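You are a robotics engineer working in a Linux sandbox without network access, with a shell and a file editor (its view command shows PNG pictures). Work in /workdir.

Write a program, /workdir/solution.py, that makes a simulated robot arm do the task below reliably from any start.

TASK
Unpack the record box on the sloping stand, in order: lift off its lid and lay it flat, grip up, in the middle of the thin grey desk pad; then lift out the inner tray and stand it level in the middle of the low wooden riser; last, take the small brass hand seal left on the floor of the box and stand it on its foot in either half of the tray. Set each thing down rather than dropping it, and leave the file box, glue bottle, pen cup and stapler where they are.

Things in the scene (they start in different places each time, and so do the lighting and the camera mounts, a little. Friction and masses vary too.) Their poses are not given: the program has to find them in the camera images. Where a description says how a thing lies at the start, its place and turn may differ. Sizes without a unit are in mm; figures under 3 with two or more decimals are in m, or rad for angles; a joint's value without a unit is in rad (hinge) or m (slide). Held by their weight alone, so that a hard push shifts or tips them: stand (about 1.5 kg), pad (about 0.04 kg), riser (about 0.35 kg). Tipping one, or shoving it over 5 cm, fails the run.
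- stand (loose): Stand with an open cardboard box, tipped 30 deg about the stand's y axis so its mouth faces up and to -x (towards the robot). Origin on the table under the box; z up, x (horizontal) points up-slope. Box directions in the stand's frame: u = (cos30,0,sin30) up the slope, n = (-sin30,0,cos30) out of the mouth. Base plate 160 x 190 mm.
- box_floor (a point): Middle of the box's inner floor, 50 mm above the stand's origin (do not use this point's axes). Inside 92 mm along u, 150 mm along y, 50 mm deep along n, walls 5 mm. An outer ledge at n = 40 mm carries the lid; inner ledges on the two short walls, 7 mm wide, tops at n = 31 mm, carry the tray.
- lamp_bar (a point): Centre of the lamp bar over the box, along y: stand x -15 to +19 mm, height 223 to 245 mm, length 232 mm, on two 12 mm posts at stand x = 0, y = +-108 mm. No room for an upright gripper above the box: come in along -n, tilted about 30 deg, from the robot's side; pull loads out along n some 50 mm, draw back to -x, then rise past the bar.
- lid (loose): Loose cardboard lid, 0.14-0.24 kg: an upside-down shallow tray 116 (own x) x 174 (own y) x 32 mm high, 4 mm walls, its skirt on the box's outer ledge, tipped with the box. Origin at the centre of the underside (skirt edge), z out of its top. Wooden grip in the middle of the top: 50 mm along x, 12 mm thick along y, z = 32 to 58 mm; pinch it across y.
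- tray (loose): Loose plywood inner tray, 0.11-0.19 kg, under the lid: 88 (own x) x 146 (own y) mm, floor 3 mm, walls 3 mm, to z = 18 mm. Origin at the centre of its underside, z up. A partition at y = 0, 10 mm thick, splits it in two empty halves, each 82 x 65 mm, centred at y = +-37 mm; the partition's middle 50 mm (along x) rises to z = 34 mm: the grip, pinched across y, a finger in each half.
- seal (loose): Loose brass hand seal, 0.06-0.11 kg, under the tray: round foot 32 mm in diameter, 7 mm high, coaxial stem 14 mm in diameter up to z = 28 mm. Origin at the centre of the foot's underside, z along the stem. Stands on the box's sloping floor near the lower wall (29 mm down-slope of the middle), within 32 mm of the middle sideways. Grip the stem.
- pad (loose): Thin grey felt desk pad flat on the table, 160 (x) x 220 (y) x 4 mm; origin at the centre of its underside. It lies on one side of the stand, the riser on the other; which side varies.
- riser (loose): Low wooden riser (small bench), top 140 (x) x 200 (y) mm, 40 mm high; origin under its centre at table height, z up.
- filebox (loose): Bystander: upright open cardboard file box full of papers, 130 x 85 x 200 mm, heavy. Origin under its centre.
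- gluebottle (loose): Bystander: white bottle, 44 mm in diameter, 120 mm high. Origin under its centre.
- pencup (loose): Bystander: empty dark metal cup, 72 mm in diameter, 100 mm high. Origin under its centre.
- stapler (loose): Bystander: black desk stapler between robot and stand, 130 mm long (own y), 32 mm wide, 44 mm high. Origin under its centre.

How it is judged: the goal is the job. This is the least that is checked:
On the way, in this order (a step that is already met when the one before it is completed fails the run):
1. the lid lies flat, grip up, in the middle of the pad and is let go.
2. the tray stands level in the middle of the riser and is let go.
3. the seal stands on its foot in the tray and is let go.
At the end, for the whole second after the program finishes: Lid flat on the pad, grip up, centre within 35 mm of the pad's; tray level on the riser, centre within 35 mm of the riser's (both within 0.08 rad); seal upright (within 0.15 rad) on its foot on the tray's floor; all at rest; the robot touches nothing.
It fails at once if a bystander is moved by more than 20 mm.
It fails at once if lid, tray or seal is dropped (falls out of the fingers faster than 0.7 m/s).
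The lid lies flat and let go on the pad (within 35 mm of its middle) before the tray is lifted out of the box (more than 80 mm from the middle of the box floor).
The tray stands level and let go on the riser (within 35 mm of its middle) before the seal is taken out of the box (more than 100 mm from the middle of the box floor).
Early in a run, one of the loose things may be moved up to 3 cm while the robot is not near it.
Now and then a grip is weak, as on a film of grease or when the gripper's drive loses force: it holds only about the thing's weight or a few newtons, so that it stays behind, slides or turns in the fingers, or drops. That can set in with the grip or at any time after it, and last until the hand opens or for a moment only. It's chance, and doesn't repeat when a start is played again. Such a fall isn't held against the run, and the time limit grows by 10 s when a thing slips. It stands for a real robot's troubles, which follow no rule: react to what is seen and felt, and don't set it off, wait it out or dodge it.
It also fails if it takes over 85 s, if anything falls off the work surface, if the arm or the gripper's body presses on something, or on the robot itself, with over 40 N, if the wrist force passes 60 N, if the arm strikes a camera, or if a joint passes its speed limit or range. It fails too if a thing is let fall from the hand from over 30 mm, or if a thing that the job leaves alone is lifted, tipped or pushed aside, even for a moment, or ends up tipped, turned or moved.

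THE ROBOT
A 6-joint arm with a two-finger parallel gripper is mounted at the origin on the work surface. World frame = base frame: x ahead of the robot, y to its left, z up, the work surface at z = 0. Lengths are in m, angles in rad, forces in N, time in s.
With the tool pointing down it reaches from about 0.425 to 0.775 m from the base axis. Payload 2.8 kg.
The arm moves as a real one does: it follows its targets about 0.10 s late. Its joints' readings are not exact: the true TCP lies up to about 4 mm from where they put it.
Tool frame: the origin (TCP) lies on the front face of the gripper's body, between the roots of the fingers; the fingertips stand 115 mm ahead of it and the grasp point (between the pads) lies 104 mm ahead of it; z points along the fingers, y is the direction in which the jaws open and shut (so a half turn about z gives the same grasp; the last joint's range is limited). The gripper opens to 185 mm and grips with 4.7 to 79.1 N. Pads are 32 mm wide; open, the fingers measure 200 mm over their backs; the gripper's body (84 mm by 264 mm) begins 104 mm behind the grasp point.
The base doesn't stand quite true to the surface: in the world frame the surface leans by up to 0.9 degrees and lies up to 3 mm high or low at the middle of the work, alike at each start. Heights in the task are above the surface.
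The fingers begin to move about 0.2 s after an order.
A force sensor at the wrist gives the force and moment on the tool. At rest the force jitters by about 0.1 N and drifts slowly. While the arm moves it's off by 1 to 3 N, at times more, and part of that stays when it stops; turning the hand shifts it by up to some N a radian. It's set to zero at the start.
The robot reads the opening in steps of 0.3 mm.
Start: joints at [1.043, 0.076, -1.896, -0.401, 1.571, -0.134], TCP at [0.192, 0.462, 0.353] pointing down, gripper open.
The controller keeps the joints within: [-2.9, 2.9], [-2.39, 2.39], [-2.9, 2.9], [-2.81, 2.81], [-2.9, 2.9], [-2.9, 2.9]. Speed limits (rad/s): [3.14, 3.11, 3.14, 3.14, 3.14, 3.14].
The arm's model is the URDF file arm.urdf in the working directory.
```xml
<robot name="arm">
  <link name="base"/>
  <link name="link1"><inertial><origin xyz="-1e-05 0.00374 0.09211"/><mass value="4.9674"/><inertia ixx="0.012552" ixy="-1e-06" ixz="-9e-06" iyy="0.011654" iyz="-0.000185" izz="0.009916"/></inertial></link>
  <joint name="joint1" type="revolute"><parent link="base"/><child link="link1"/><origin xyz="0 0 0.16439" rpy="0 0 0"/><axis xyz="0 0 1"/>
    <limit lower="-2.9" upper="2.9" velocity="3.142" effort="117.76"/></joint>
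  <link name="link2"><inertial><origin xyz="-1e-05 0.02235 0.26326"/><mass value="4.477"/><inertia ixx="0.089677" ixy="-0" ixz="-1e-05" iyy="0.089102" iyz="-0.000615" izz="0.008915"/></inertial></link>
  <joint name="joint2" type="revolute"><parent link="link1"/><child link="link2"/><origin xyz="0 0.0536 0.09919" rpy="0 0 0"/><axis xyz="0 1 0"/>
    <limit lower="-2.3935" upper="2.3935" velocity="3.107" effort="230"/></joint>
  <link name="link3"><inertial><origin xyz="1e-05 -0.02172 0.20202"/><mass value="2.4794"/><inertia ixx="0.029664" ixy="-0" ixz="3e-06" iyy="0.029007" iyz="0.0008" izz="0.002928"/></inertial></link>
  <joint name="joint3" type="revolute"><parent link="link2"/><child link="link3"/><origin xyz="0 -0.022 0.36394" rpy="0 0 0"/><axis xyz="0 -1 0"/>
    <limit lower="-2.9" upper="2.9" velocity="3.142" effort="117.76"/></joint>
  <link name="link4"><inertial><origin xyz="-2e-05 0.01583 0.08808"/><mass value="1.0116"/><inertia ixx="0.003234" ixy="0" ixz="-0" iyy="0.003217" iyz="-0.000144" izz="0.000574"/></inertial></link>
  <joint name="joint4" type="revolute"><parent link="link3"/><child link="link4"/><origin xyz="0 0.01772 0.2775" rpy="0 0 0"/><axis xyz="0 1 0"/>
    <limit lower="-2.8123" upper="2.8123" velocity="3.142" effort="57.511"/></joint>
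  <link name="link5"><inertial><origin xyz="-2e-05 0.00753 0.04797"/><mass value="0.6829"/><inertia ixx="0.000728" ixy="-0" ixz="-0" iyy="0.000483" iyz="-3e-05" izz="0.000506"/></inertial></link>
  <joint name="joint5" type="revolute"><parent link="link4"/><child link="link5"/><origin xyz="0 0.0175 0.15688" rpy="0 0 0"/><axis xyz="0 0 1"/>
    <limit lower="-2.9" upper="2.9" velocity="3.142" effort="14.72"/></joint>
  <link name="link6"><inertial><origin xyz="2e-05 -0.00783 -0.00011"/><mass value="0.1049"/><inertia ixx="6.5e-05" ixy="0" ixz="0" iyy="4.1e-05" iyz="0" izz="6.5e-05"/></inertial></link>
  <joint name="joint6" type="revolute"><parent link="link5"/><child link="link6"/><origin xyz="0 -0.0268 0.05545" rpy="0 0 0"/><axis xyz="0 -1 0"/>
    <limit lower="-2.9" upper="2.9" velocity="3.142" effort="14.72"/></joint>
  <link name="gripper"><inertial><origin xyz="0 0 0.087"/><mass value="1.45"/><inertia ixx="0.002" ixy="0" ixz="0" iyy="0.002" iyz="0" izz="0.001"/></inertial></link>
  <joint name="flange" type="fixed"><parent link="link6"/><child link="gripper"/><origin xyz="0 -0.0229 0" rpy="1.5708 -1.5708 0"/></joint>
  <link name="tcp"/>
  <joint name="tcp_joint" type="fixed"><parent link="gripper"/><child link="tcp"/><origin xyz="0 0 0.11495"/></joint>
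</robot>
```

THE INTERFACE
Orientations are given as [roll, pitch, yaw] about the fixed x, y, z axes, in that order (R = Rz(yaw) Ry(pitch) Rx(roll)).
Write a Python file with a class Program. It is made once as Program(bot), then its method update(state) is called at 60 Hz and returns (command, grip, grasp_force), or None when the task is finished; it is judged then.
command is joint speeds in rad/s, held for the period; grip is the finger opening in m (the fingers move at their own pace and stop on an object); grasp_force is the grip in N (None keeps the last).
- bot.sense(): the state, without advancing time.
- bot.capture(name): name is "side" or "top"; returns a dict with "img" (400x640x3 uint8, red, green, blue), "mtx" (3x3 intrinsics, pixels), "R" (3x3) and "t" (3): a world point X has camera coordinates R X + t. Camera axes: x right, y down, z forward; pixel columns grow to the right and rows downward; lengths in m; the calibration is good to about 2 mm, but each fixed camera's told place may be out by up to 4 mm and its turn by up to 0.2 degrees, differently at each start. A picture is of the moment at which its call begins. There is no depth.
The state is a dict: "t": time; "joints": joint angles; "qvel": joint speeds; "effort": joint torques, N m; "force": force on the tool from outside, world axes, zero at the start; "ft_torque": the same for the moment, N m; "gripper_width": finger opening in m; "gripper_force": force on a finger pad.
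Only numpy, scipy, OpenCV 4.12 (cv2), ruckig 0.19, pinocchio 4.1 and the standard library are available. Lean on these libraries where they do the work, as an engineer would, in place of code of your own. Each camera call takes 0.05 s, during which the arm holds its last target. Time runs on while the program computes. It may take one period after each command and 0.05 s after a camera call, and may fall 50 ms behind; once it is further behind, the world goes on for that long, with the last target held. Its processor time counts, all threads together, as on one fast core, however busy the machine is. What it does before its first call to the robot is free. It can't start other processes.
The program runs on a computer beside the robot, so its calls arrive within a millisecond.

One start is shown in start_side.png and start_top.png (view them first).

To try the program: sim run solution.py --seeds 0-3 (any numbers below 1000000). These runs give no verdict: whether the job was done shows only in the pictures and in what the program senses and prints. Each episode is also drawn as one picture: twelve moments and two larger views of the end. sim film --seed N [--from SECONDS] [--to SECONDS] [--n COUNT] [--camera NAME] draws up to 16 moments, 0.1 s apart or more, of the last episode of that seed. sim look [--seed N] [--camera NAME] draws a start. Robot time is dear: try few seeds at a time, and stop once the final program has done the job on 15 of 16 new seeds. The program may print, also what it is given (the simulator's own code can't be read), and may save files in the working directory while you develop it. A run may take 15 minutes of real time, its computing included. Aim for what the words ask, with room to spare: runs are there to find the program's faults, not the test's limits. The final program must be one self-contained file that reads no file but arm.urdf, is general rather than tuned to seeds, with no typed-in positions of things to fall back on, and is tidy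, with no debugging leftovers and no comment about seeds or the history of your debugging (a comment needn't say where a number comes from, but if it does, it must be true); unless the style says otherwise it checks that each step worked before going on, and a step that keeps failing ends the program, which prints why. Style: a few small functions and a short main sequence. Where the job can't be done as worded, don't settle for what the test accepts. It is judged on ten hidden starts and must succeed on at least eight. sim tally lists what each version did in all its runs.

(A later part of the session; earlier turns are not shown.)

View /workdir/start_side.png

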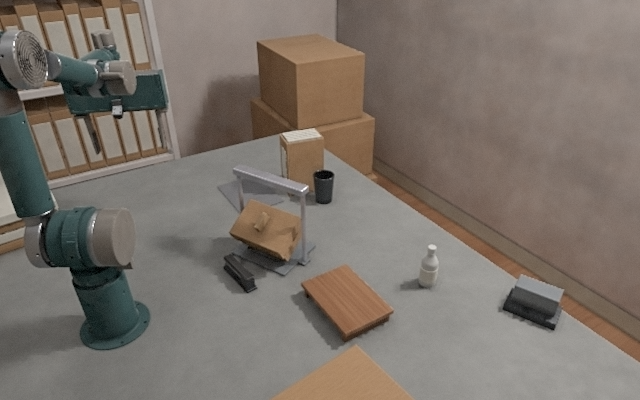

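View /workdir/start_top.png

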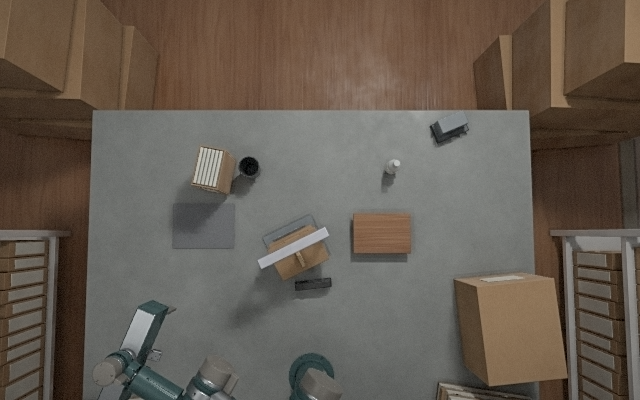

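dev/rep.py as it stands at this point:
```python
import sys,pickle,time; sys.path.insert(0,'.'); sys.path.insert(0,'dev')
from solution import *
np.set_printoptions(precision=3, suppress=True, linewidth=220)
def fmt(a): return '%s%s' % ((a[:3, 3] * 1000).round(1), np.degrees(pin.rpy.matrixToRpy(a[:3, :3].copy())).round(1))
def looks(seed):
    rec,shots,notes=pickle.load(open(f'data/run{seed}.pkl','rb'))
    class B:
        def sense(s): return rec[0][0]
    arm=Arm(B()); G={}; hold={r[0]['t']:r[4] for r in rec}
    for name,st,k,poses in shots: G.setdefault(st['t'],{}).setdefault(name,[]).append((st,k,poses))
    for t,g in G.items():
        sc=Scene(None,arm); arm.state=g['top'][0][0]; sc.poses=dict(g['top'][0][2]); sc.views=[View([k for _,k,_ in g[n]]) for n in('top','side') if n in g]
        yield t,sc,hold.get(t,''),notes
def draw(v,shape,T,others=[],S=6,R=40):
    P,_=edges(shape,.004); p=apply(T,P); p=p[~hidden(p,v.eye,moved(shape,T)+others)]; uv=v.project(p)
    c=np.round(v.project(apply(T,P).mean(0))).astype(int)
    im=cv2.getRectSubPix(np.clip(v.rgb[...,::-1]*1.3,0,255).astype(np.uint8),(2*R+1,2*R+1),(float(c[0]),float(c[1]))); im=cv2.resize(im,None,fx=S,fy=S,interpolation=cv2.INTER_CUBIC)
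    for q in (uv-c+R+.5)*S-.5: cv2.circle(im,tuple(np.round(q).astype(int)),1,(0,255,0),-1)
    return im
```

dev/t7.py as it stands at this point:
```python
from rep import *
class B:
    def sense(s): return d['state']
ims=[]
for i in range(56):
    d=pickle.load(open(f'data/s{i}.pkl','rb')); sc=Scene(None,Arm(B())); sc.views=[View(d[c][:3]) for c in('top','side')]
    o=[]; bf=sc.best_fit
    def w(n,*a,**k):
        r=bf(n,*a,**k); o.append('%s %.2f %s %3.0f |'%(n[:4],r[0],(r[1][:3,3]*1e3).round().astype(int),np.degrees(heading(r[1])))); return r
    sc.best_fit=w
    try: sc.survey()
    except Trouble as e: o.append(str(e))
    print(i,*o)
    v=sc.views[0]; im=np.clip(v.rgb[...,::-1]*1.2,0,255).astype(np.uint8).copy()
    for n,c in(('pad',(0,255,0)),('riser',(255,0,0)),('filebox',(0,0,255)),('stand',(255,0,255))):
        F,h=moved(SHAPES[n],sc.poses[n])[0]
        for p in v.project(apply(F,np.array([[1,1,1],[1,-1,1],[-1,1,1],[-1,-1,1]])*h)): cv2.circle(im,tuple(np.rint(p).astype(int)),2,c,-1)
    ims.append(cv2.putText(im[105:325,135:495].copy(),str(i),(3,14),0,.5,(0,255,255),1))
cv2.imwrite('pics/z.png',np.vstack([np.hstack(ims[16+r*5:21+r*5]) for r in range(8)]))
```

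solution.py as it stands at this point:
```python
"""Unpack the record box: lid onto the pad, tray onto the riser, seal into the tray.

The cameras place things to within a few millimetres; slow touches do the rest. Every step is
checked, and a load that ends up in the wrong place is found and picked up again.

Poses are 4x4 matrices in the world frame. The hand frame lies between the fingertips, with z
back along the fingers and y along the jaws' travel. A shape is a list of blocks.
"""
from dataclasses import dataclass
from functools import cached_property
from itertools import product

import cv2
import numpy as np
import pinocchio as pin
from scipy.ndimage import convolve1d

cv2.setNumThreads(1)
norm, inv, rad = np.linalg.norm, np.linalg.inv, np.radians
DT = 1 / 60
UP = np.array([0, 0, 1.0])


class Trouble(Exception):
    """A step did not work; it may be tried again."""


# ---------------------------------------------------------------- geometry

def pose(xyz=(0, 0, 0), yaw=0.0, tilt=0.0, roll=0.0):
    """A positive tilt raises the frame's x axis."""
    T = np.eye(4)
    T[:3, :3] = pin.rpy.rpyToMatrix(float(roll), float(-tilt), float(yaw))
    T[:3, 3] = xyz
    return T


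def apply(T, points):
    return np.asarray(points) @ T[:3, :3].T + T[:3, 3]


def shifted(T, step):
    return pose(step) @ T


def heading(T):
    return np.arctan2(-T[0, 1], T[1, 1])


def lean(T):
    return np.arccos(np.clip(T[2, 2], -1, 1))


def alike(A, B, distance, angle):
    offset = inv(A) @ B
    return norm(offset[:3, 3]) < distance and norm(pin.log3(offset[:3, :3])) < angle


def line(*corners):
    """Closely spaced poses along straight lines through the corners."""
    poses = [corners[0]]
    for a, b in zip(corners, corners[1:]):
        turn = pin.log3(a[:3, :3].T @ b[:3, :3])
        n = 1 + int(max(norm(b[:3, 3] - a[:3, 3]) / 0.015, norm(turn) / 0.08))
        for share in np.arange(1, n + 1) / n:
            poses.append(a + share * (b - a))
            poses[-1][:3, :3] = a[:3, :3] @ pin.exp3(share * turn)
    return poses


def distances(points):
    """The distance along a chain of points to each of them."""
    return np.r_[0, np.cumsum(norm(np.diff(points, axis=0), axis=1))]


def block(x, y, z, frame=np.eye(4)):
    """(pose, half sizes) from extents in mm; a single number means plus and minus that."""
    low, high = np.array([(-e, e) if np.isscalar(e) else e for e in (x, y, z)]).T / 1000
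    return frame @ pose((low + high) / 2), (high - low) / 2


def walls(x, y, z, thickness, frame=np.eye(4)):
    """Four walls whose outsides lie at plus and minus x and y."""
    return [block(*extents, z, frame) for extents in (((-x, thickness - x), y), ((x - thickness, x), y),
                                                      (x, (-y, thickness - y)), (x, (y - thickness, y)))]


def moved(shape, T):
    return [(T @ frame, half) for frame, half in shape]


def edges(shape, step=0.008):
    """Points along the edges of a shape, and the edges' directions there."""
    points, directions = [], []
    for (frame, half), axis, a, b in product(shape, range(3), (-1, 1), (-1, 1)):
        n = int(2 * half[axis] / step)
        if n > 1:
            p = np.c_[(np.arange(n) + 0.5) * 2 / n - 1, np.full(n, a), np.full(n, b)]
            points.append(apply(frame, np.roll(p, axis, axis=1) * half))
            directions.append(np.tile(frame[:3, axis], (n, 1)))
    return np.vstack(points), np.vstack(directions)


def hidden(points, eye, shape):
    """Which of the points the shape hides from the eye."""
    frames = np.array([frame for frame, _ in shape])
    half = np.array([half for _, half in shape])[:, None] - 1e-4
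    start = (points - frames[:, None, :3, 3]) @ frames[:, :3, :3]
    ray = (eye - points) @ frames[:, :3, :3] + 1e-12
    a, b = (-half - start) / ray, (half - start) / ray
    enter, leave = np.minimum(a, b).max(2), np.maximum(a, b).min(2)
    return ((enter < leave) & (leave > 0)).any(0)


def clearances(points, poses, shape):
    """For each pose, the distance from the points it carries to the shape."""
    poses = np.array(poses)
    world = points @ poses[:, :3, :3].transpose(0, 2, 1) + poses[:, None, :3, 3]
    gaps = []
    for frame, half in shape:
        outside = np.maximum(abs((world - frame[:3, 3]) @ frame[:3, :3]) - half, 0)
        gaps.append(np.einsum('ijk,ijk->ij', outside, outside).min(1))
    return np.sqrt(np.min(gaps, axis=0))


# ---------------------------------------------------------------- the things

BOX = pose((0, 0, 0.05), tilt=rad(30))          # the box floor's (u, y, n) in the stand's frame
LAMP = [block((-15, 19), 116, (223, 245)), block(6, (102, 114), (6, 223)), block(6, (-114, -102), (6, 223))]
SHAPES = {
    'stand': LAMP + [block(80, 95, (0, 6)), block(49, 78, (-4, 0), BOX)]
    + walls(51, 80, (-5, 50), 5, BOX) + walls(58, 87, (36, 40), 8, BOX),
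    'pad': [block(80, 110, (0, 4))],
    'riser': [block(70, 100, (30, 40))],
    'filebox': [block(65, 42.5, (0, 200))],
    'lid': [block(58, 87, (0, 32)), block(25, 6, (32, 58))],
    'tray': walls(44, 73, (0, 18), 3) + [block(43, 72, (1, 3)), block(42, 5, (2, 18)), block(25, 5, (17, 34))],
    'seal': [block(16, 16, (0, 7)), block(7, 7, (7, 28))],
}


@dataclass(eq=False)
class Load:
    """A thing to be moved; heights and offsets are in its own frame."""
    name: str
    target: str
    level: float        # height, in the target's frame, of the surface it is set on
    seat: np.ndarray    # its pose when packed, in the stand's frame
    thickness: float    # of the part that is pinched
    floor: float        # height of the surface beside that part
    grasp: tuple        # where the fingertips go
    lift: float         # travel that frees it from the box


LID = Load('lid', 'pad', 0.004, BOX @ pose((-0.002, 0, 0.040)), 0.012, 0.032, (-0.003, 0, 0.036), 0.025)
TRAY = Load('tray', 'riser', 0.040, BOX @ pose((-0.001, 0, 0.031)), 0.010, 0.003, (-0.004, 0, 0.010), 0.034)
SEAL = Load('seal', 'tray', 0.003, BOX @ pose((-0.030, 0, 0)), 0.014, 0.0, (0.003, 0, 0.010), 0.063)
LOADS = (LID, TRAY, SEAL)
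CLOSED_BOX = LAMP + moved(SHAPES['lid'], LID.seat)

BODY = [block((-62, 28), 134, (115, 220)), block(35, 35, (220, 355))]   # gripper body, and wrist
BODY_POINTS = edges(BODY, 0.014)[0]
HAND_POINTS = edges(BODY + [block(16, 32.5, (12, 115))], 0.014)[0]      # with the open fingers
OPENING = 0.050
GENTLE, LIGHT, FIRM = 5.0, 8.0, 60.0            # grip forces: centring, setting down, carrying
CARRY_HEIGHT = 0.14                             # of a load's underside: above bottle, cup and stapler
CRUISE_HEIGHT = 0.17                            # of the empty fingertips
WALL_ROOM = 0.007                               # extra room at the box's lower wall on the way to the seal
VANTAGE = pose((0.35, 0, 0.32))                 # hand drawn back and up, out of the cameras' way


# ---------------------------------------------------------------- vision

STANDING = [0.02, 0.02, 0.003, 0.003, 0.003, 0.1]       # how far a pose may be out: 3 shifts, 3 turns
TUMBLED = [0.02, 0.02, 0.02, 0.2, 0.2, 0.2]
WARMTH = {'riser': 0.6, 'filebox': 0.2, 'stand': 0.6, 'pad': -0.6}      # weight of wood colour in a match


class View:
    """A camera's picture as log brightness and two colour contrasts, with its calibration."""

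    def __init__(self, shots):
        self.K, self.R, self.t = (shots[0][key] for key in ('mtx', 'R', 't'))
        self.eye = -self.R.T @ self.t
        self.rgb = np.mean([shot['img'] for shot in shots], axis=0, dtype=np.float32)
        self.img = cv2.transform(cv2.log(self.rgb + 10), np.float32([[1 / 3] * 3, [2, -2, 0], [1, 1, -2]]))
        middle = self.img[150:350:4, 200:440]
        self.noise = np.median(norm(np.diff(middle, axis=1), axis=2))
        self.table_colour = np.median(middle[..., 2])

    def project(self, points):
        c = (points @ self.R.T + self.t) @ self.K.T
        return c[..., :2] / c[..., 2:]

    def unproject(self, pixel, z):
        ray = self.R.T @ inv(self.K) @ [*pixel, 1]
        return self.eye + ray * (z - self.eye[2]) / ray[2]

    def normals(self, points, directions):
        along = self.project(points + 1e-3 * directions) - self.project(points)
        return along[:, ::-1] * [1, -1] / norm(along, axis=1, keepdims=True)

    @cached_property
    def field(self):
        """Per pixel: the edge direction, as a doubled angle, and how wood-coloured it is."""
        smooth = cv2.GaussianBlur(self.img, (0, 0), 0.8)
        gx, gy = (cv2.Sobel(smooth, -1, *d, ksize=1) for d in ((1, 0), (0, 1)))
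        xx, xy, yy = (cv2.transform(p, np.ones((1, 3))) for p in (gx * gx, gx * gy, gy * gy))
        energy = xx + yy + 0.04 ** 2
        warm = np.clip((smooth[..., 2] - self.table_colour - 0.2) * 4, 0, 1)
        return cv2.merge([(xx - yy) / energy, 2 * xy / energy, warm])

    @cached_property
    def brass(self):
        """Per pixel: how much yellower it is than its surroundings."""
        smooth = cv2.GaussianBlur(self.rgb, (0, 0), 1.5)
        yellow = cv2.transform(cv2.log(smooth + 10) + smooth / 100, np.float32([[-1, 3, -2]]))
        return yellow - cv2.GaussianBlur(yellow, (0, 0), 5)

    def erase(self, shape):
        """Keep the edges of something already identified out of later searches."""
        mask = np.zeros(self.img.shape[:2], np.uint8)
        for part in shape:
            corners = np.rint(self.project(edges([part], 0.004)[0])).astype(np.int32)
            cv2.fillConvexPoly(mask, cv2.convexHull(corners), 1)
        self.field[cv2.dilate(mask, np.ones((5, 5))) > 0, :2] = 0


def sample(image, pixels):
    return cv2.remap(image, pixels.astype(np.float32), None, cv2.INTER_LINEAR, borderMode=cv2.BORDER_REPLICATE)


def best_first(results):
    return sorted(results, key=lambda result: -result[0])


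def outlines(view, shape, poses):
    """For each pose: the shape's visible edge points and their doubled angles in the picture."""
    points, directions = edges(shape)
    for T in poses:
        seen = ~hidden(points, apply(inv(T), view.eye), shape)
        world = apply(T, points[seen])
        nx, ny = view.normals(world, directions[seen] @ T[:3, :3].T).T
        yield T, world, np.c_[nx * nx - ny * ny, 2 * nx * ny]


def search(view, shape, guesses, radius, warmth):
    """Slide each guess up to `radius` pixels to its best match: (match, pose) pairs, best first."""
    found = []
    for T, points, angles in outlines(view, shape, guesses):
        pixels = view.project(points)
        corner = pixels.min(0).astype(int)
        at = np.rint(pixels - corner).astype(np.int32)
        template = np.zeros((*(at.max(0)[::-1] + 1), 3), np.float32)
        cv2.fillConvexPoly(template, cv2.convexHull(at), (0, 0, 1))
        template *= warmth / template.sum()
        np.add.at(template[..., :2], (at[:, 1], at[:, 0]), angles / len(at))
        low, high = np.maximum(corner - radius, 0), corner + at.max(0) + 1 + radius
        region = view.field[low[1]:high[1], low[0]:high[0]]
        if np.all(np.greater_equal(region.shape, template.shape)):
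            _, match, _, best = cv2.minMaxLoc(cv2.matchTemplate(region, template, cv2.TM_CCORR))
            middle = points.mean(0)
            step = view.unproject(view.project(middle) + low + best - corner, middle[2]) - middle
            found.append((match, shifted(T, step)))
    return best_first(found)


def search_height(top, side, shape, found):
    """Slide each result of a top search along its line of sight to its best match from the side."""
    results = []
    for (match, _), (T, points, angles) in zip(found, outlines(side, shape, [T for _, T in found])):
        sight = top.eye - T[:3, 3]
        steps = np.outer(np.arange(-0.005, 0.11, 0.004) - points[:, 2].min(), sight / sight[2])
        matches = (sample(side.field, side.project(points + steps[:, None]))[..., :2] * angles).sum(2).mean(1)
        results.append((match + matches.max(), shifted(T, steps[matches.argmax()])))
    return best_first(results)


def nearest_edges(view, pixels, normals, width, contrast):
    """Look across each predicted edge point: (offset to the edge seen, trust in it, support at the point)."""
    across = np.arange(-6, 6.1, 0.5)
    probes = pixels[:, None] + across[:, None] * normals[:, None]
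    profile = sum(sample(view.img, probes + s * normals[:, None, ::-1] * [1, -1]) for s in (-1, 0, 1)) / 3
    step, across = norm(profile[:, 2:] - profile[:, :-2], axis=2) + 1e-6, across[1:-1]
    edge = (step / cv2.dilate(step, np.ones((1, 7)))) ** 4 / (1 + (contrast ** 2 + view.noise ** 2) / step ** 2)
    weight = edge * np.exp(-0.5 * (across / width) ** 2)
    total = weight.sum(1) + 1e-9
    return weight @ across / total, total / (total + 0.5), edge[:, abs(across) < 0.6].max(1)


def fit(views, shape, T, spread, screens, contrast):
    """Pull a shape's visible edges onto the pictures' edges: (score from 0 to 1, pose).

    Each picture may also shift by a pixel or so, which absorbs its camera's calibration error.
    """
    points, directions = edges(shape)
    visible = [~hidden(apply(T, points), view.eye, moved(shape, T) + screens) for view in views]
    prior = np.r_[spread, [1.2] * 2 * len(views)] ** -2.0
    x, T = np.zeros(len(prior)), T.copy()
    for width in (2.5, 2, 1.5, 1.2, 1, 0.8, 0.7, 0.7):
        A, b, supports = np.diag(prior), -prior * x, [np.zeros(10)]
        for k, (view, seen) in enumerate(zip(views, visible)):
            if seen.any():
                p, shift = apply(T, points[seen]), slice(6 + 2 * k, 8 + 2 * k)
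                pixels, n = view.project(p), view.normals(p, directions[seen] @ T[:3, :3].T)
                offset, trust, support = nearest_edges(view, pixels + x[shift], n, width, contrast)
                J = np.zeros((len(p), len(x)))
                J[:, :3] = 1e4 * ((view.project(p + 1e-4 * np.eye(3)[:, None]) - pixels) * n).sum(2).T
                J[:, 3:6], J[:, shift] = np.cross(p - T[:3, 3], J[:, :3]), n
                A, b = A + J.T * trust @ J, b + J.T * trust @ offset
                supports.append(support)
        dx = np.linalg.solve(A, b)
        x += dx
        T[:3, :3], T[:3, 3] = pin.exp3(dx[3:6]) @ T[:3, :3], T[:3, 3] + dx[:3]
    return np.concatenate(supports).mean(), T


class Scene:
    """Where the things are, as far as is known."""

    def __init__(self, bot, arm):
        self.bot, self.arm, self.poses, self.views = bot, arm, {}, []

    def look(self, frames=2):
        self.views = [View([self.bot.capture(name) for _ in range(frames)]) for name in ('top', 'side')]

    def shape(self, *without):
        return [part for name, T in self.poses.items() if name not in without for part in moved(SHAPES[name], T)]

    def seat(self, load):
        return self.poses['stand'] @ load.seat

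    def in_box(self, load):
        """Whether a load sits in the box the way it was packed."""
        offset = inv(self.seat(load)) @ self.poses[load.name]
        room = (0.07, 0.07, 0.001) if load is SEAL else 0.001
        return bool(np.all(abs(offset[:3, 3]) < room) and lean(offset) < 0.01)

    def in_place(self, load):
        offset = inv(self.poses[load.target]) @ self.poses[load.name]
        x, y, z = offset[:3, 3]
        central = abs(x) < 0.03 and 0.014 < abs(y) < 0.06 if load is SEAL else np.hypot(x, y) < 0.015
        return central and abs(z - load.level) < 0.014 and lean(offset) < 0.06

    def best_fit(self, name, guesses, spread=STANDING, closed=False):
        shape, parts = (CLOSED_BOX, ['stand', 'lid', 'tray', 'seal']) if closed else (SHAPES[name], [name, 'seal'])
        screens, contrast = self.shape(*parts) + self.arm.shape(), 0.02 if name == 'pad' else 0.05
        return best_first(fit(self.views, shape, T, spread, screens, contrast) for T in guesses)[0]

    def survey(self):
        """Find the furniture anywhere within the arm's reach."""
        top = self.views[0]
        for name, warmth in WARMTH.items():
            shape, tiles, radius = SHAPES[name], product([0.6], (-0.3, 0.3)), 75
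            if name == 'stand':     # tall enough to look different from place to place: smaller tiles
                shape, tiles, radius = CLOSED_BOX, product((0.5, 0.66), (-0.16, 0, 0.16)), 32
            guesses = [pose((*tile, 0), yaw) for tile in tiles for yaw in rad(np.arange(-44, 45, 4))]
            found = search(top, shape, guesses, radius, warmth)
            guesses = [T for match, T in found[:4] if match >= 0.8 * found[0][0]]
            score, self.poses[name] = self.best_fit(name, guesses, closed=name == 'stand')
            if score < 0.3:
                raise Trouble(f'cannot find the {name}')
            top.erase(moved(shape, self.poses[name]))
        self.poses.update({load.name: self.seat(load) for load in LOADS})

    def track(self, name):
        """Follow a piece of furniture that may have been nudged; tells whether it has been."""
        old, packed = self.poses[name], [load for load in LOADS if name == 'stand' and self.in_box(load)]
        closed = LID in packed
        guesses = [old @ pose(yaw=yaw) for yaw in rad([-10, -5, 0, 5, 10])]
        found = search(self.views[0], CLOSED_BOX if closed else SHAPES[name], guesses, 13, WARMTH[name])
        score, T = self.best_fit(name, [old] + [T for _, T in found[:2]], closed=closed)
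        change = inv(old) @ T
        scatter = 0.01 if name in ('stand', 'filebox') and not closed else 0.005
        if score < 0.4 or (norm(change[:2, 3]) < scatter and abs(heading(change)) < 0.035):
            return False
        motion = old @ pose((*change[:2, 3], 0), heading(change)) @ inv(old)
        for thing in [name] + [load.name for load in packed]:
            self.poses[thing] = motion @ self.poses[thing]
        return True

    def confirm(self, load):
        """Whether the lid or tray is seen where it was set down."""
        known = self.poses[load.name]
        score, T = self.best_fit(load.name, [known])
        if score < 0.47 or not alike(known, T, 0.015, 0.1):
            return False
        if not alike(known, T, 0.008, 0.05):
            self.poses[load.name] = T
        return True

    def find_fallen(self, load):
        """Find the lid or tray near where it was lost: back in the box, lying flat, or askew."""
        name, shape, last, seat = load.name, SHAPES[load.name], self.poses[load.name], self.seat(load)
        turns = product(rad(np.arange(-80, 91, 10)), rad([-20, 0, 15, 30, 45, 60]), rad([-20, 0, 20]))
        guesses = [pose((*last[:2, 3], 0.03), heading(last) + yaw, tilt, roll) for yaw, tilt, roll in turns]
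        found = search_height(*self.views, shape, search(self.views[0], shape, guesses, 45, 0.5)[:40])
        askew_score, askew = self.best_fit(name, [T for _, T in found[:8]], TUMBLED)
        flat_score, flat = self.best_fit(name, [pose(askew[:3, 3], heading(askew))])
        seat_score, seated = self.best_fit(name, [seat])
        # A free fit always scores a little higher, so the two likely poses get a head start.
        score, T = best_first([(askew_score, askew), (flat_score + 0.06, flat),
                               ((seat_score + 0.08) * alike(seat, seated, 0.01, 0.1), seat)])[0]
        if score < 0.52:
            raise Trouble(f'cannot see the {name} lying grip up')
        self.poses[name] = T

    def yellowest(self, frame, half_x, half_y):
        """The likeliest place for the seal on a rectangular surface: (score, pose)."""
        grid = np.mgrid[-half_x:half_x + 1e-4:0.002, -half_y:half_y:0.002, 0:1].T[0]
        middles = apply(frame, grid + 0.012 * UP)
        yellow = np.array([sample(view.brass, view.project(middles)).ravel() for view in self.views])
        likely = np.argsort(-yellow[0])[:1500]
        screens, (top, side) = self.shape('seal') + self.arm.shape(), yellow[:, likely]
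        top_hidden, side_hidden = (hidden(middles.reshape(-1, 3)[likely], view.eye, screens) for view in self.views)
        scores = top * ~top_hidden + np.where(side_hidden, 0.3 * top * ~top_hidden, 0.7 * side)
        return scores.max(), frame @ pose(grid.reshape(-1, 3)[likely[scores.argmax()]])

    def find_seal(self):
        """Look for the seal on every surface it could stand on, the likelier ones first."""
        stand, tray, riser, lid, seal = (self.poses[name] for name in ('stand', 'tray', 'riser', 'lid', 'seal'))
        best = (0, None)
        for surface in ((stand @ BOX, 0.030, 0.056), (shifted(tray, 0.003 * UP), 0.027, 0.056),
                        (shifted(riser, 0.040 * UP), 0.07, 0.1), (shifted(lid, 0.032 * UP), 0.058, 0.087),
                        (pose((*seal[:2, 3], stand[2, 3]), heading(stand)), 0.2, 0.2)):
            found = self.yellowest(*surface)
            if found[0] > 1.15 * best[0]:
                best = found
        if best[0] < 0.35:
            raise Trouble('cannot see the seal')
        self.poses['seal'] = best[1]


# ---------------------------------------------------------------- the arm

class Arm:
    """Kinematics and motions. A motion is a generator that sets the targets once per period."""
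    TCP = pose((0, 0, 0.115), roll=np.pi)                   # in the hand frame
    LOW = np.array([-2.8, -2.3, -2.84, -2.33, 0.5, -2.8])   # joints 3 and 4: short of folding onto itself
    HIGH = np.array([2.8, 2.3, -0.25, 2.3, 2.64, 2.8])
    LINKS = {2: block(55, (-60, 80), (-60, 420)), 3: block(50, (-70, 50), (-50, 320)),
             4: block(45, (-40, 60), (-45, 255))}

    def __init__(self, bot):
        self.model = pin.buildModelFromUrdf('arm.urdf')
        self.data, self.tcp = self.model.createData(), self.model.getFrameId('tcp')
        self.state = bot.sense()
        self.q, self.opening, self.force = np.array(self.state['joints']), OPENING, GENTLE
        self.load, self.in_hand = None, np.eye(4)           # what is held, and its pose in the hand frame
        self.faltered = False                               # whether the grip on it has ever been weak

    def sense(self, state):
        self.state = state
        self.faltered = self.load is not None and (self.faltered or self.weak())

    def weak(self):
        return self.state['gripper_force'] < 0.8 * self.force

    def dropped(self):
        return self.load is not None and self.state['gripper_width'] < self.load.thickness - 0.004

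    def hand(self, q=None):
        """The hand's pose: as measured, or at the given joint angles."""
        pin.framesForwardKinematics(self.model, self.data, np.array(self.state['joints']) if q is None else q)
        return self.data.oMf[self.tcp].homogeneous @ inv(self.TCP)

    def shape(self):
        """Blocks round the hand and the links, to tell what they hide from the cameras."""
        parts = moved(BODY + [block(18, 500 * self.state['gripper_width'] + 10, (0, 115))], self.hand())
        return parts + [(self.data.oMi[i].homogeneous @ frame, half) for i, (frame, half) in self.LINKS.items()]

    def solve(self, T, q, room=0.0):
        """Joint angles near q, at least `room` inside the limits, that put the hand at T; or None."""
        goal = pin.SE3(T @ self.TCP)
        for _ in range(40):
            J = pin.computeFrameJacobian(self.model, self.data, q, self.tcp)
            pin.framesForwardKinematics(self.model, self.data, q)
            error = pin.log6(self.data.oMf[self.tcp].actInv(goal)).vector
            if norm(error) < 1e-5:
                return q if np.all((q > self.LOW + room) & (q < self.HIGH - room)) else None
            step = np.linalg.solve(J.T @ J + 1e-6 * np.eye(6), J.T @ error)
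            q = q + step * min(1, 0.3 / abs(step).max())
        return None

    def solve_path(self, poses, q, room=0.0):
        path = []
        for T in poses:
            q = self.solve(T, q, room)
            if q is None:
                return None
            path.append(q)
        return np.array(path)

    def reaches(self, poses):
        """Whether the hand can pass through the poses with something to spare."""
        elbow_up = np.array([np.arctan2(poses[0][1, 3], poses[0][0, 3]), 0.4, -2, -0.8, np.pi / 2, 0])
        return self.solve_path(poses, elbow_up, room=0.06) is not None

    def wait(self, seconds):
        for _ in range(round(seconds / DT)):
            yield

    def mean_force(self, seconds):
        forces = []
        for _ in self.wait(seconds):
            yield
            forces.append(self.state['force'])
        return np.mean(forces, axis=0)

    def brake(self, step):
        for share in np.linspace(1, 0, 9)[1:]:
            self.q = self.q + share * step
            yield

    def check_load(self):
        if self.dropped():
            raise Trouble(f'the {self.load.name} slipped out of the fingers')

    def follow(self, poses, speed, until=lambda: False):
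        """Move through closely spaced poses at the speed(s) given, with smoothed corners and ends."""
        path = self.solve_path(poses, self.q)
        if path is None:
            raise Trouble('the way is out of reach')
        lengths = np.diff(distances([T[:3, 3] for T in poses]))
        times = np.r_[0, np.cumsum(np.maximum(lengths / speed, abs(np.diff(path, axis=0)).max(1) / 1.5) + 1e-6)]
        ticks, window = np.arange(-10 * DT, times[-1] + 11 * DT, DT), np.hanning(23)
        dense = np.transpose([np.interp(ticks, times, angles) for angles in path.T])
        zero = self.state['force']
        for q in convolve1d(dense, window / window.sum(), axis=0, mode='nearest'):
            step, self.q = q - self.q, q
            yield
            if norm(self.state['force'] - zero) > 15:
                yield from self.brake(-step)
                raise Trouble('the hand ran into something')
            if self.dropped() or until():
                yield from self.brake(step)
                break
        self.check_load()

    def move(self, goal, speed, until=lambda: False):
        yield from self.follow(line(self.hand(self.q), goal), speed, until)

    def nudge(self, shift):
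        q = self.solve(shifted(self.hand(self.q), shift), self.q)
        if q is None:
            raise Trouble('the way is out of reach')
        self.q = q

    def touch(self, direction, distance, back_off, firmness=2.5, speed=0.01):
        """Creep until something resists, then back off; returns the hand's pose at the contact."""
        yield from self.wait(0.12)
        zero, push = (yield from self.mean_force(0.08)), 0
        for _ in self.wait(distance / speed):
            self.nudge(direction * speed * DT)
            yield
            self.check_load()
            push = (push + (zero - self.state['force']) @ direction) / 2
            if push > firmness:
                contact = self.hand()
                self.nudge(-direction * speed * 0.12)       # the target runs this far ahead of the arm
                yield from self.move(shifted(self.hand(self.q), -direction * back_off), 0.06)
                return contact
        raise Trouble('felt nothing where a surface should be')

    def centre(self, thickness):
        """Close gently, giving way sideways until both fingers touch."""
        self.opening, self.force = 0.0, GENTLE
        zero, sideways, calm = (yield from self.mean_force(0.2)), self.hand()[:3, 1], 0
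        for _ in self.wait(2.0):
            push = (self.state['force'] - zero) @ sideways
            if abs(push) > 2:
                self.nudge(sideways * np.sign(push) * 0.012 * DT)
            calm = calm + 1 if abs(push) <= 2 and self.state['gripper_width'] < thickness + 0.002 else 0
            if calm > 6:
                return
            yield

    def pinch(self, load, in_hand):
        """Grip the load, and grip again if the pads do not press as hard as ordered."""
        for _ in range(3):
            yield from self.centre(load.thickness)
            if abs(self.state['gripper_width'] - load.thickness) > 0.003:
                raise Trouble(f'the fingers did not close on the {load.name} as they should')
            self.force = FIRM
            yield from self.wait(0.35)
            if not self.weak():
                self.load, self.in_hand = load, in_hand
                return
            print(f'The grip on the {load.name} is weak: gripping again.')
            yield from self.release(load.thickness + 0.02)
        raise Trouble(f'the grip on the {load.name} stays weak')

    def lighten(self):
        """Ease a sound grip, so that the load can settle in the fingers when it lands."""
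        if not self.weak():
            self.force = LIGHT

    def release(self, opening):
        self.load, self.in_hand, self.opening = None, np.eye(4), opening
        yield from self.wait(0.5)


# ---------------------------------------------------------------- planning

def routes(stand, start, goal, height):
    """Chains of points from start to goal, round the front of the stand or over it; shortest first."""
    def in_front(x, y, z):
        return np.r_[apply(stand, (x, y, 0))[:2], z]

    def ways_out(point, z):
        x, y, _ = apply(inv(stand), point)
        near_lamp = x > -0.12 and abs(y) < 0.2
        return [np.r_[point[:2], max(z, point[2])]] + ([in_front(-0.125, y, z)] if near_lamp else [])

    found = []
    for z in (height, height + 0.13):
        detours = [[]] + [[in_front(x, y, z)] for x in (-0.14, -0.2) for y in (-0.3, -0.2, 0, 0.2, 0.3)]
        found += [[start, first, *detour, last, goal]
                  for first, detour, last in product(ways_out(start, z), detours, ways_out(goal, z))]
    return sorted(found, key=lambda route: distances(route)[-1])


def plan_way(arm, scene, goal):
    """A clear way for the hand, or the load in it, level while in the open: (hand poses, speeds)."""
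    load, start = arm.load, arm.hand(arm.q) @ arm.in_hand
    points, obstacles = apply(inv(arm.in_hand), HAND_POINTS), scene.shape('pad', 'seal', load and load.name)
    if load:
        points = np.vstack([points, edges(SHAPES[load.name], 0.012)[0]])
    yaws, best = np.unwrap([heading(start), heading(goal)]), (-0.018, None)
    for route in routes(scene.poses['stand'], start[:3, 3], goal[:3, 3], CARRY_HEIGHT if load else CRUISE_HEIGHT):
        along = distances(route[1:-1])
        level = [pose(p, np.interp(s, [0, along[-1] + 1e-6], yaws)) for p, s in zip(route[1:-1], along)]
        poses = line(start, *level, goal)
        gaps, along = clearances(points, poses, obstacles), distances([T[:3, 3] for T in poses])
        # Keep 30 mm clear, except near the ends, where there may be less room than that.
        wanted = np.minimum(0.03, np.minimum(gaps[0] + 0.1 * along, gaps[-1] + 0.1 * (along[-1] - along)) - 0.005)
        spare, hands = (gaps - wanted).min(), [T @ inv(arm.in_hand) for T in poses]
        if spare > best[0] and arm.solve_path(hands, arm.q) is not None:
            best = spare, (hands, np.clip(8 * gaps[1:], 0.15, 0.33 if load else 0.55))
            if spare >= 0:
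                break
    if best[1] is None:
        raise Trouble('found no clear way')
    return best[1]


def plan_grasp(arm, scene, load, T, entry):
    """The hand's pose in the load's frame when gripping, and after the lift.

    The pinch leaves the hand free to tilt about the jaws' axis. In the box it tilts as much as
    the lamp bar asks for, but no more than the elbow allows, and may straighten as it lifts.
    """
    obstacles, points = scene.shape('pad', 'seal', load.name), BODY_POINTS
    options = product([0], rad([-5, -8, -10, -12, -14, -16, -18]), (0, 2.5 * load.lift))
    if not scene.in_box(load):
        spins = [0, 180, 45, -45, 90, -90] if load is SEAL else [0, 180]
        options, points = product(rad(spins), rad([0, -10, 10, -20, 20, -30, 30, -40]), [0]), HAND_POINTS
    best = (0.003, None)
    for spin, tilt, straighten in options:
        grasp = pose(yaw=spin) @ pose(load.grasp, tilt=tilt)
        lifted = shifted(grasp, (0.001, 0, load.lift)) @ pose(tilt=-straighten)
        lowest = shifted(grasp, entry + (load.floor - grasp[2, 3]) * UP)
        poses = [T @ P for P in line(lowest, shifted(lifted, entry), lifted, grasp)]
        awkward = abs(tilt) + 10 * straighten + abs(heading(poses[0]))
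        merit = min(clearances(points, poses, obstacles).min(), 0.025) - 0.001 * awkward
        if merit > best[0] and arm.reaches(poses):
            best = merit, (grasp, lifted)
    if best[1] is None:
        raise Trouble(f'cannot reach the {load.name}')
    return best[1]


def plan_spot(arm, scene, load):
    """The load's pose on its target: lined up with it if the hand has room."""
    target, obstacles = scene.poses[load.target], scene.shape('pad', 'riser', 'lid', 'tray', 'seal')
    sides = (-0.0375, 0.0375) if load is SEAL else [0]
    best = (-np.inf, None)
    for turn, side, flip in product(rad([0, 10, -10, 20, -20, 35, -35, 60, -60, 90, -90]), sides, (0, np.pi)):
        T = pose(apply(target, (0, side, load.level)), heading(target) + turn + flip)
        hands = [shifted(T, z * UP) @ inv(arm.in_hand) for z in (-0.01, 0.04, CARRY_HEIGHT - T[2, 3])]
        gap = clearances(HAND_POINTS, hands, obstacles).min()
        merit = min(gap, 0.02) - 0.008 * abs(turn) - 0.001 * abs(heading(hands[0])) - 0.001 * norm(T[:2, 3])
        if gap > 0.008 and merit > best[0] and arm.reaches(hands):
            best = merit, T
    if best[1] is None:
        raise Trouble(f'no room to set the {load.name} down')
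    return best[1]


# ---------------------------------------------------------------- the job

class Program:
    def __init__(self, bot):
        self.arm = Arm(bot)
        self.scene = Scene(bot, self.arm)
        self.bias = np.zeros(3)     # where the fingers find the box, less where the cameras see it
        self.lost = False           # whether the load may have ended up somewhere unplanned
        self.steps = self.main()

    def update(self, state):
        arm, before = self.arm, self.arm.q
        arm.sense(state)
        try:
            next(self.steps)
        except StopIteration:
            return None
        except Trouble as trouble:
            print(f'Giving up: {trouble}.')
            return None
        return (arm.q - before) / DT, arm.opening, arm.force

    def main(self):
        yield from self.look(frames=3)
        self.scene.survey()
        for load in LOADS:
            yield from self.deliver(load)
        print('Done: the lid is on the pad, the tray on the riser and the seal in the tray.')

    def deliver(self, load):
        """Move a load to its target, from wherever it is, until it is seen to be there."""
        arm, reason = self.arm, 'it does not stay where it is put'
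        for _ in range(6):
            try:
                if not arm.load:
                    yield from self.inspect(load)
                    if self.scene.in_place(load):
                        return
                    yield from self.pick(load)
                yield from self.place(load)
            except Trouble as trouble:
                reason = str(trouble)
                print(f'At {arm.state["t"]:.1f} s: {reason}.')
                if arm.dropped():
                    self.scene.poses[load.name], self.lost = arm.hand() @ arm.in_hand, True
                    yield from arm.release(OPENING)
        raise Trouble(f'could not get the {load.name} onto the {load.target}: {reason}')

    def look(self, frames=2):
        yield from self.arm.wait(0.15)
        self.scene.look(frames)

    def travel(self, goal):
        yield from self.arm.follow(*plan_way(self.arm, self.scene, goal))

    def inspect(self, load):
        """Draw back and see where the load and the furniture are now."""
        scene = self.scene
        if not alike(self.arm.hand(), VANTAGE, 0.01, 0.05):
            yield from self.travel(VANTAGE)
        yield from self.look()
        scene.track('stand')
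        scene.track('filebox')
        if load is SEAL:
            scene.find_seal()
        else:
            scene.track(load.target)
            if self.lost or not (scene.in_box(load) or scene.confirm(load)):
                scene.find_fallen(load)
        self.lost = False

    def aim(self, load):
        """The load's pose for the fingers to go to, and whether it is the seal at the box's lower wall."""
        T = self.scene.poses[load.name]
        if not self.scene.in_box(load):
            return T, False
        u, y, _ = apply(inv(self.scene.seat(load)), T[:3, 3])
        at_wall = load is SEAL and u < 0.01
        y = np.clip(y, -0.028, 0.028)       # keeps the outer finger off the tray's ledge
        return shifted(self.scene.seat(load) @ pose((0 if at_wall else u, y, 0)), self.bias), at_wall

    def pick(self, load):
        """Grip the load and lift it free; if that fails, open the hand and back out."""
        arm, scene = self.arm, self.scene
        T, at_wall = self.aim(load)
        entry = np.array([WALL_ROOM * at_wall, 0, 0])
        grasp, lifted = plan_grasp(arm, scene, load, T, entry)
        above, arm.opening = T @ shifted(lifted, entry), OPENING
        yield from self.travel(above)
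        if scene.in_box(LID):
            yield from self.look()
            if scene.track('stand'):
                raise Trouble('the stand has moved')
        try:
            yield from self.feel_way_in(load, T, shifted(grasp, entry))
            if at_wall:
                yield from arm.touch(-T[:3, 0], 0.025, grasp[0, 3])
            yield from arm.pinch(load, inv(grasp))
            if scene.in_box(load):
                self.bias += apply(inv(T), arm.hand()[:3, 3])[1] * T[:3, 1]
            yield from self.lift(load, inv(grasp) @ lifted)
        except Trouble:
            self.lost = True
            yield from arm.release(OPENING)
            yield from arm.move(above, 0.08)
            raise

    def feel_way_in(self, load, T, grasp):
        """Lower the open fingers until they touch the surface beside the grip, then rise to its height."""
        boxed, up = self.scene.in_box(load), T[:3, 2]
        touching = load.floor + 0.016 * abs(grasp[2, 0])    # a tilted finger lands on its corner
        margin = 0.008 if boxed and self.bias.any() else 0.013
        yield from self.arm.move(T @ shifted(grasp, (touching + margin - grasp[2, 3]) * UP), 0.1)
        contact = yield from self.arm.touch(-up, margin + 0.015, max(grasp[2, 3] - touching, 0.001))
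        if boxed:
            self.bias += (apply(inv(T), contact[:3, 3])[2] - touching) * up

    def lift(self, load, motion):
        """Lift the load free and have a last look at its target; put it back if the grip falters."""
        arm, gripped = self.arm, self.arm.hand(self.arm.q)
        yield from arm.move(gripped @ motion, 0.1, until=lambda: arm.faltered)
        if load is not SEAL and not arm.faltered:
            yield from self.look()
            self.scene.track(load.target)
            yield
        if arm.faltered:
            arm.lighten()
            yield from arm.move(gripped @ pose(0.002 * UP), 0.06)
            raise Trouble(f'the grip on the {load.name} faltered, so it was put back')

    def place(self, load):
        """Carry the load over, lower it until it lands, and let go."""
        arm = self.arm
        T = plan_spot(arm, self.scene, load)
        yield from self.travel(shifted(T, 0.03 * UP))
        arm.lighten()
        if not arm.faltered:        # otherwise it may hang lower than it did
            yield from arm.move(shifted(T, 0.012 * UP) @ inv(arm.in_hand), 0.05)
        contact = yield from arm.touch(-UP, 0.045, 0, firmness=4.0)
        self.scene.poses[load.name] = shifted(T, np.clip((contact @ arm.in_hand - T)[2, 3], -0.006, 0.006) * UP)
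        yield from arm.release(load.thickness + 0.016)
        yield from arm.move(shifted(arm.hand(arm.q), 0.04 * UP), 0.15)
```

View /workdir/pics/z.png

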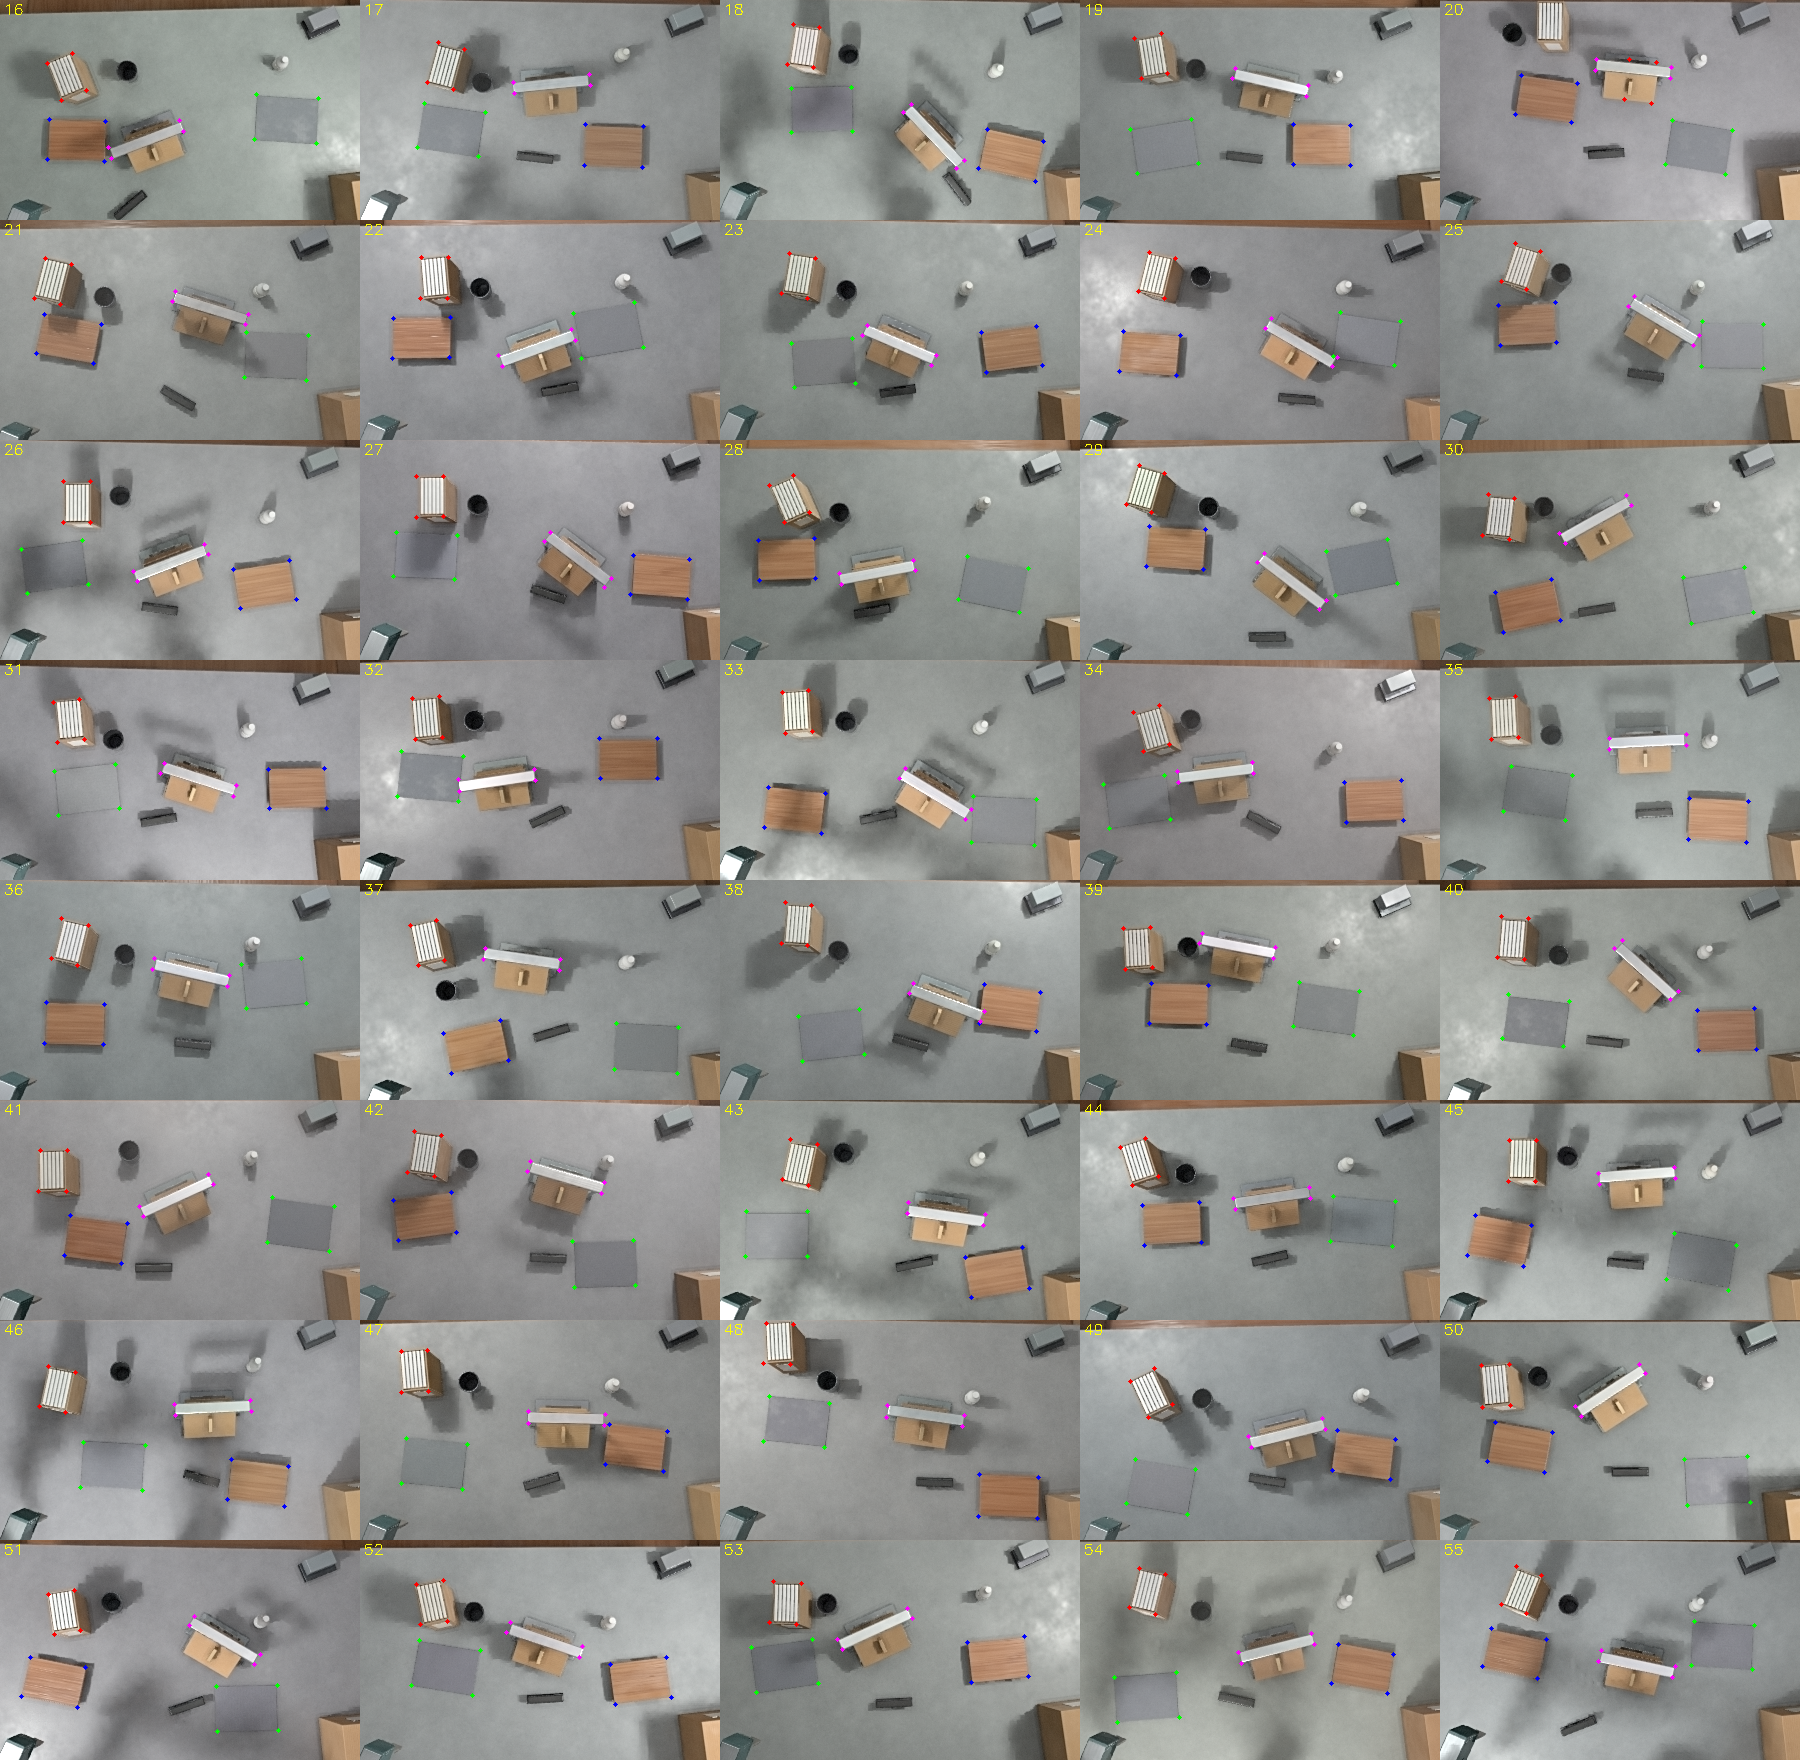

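```bash
cd /workdir; python3 - <<'E'
s=open('solution.py').read()
s=s.replace("WARMTH = {'riser': 0.6, 'filebox': 0.2, 'stand': 0.6, 'pad': -0.6}","WARMTH = {'riser': 0.6, 'stand': 0.6, 'filebox': 0.2, 'pad': -0.6}")
s=s.replace("""            shape, tiles, radius = SHAPES[name], product([0.6], (-0.3, 0.3)), 75
""","""            shape, tiles, radius, turn = SHAPES[name], product([0.6], (-0.3, 0.3)), 100, 40
""").replace("""                shape, tiles, radius = CLOSED_BOX, product((0.5, 0.66), (-0.16, 0, 0.16)), 32
""","""                shape, tiles, radius, turn = CLOSED_BOX, product((0.5, 0.66), (-0.16, 0, 0.16)), 32, 60
""").replace("np.arange(-44, 45, 4)","np.arange(-turn, turn + 1, 4)")
open('solution.py','w').write(s)
E
cat > dev/t8.py <<'E'
from rep import *
for seed in (1,8,13):
  for t,sc,hold,notes in looks(seed):
    if 2<t<18:
        sc.poses.setdefault('tray',sc.seat(TRAY)); sc.poses.setdefault('seal',sc.seat(SEAL)); old=sc.poses['pad']
        f=search(sc.views[0],SHAPES['pad'],[old@pose(yaw=y) for y in rad([-10,-5,0,5,10])],13,-.6)
        V=sc.views; r=[]
        for vs in (V,V[:1]):
            sc.views=vs
            for g in (old,f[0][1]):
                s,T=sc.best_fit('pad',[g]); r.append('%.2f %s'%(s,(T[:3,3]*1e3).round()))
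        print(seed,'%.1f'%t,'%.2f'%f[0][0],(f[0][1][:2,3]*1e3).round(),*r,sep=' | ')
E
OMP_NUM_THREADS=1 python3 dev/t8.py; OMP_NUM_THREADS=1 python3 dev/t7.py > t7.txt; grep -E "^(18|20|40|48) " t7.txt; grep -oE "(rise|file|stan|pad) 0\.[0-9]+" t7.txt | sort | awk '!s[$1]++'
```

```text
1 | 3.0 | 0.55 | [ 539. -400.] | 0.52 [ 548. -397.    2.] | 0.60 [ 546. -404.    1.] | 0.69 [ 543. -394.    4.] | 0.69 [ 543. -394.    4.]
1 | 5.2 | 0.56 | [ 532. -410.] | 0.35 [ 542. -398.    4.] | 0.45 [ 535. -412.    5.] | 0.61 [ 535. -410.    3.] | 0.63 [ 534. -412.    4.]
1 | 8.9 | 0.57 | [ 532. -417.] | 0.45 [ 541. -401.    7.] | 0.53 [ 536. -424.    2.] | 0.60 [ 535. -411.    4.] | 0.60 [ 534. -413.    4.]
1 | 17.2 | 0.29 | [ 532. -410.] | 0.52 [ 542. -396.    5.] | 0.53 [ 536. -412.    6.] | 0.59 [ 537. -396.    5.] | 0.68 [ 534. -412.    5.]
8 | 3.3 | 0.62 | [ 514. -313.] | 0.56 [ 506. -322.    4.] | 0.57 [ 510. -320.    4.] | 0.68 [ 509. -316.    5.] | 0.69 [ 510. -315.    5.]
8 | 5.5 | 0.56 | [ 513. -314.] | 0.55 [ 508. -321.    4.] | 0.54 [ 510. -320.    4.] | 0.66 [ 510. -316.    5.] | 0.66 [ 510. -315.    5.]
8 | 12.4 | 0.57 | [ 513. -314.] | 0.58 [ 508. -321.    4.] | 0.58 [ 509. -320.    4.] | 0.69 [ 510. -316.    5.] | 0.69 [ 510. -315.    5.]
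8 | 15.7 | 0.55 | [ 506. -314.] | 0.56 [ 509. -320.    4.] | 0.58 [ 509. -320.    4.] | 0.66 [ 510. -316.    5.] | 0.66 [ 510. -315.    5.]
13 | 2.9 | 0.68 | [ 481. -396.] | 0.60 [ 478. -397.    2.] | 0.61 [ 478. -397.    2.] | 0.75 [ 479. -396.    5.] | 0.75 [ 479. -396.    5.]
13 | 4.9 | 0.63 | [ 481. -393.] | 0.57 [ 477. -397.    2.] | 0.56 [ 477. -396.    2.] | 0.70 [ 479. -395.    5.] | 0.70 [ 479. -395.    5.]
13 | 11.6 | 0.68 | [ 481. -396.] | 0.59 [ 477. -397.    2.] | 0.60 [ 478. -397.    2.] | 0.72 [ 479. -396.    5.] | 0.72 [ 479. -396.    5.]
13 | 14.2 | 0.63 | [ 481. -393.] | 0.56 [ 477. -398.    2.] | 0.55 [ 478. -397.    2.] | 0.69 [ 479. -395.    4.] | 0.70 [ 479. -395.    4.]
18 rise 0.69 [ 394 -379    1] -11 | stan 0.69 [457 -93   1] -45 | file 0.69 [734 323   3]  -6 | pad 0.69 [536 295   4]   3 |
20 rise 0.84 [588 236  -1]  -8 | stan 0.67 [669 -60  -1]  -5 | file 0.64 [826 203   0]  -8 | pad 0.76 [ 414 -309    3]  -9 |
40 rise 0.65 [ 424 -357    3]   1 | stan 0.74 [616 -68   0] -43 | file 0.74 [729 349   1]  -5 | pad 0.94 [465 314   3]  -8 |
48 rise 0.66 [ 333 -372    1]  -1 | stan 0.68 [587 -69   1]  -6 | file 0.67 [812 396   0]  -1 | pad 0.92 [574 374   3]  -5 |
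file 0.63
pad 0.45
rise 0.64
stan 0.61
```

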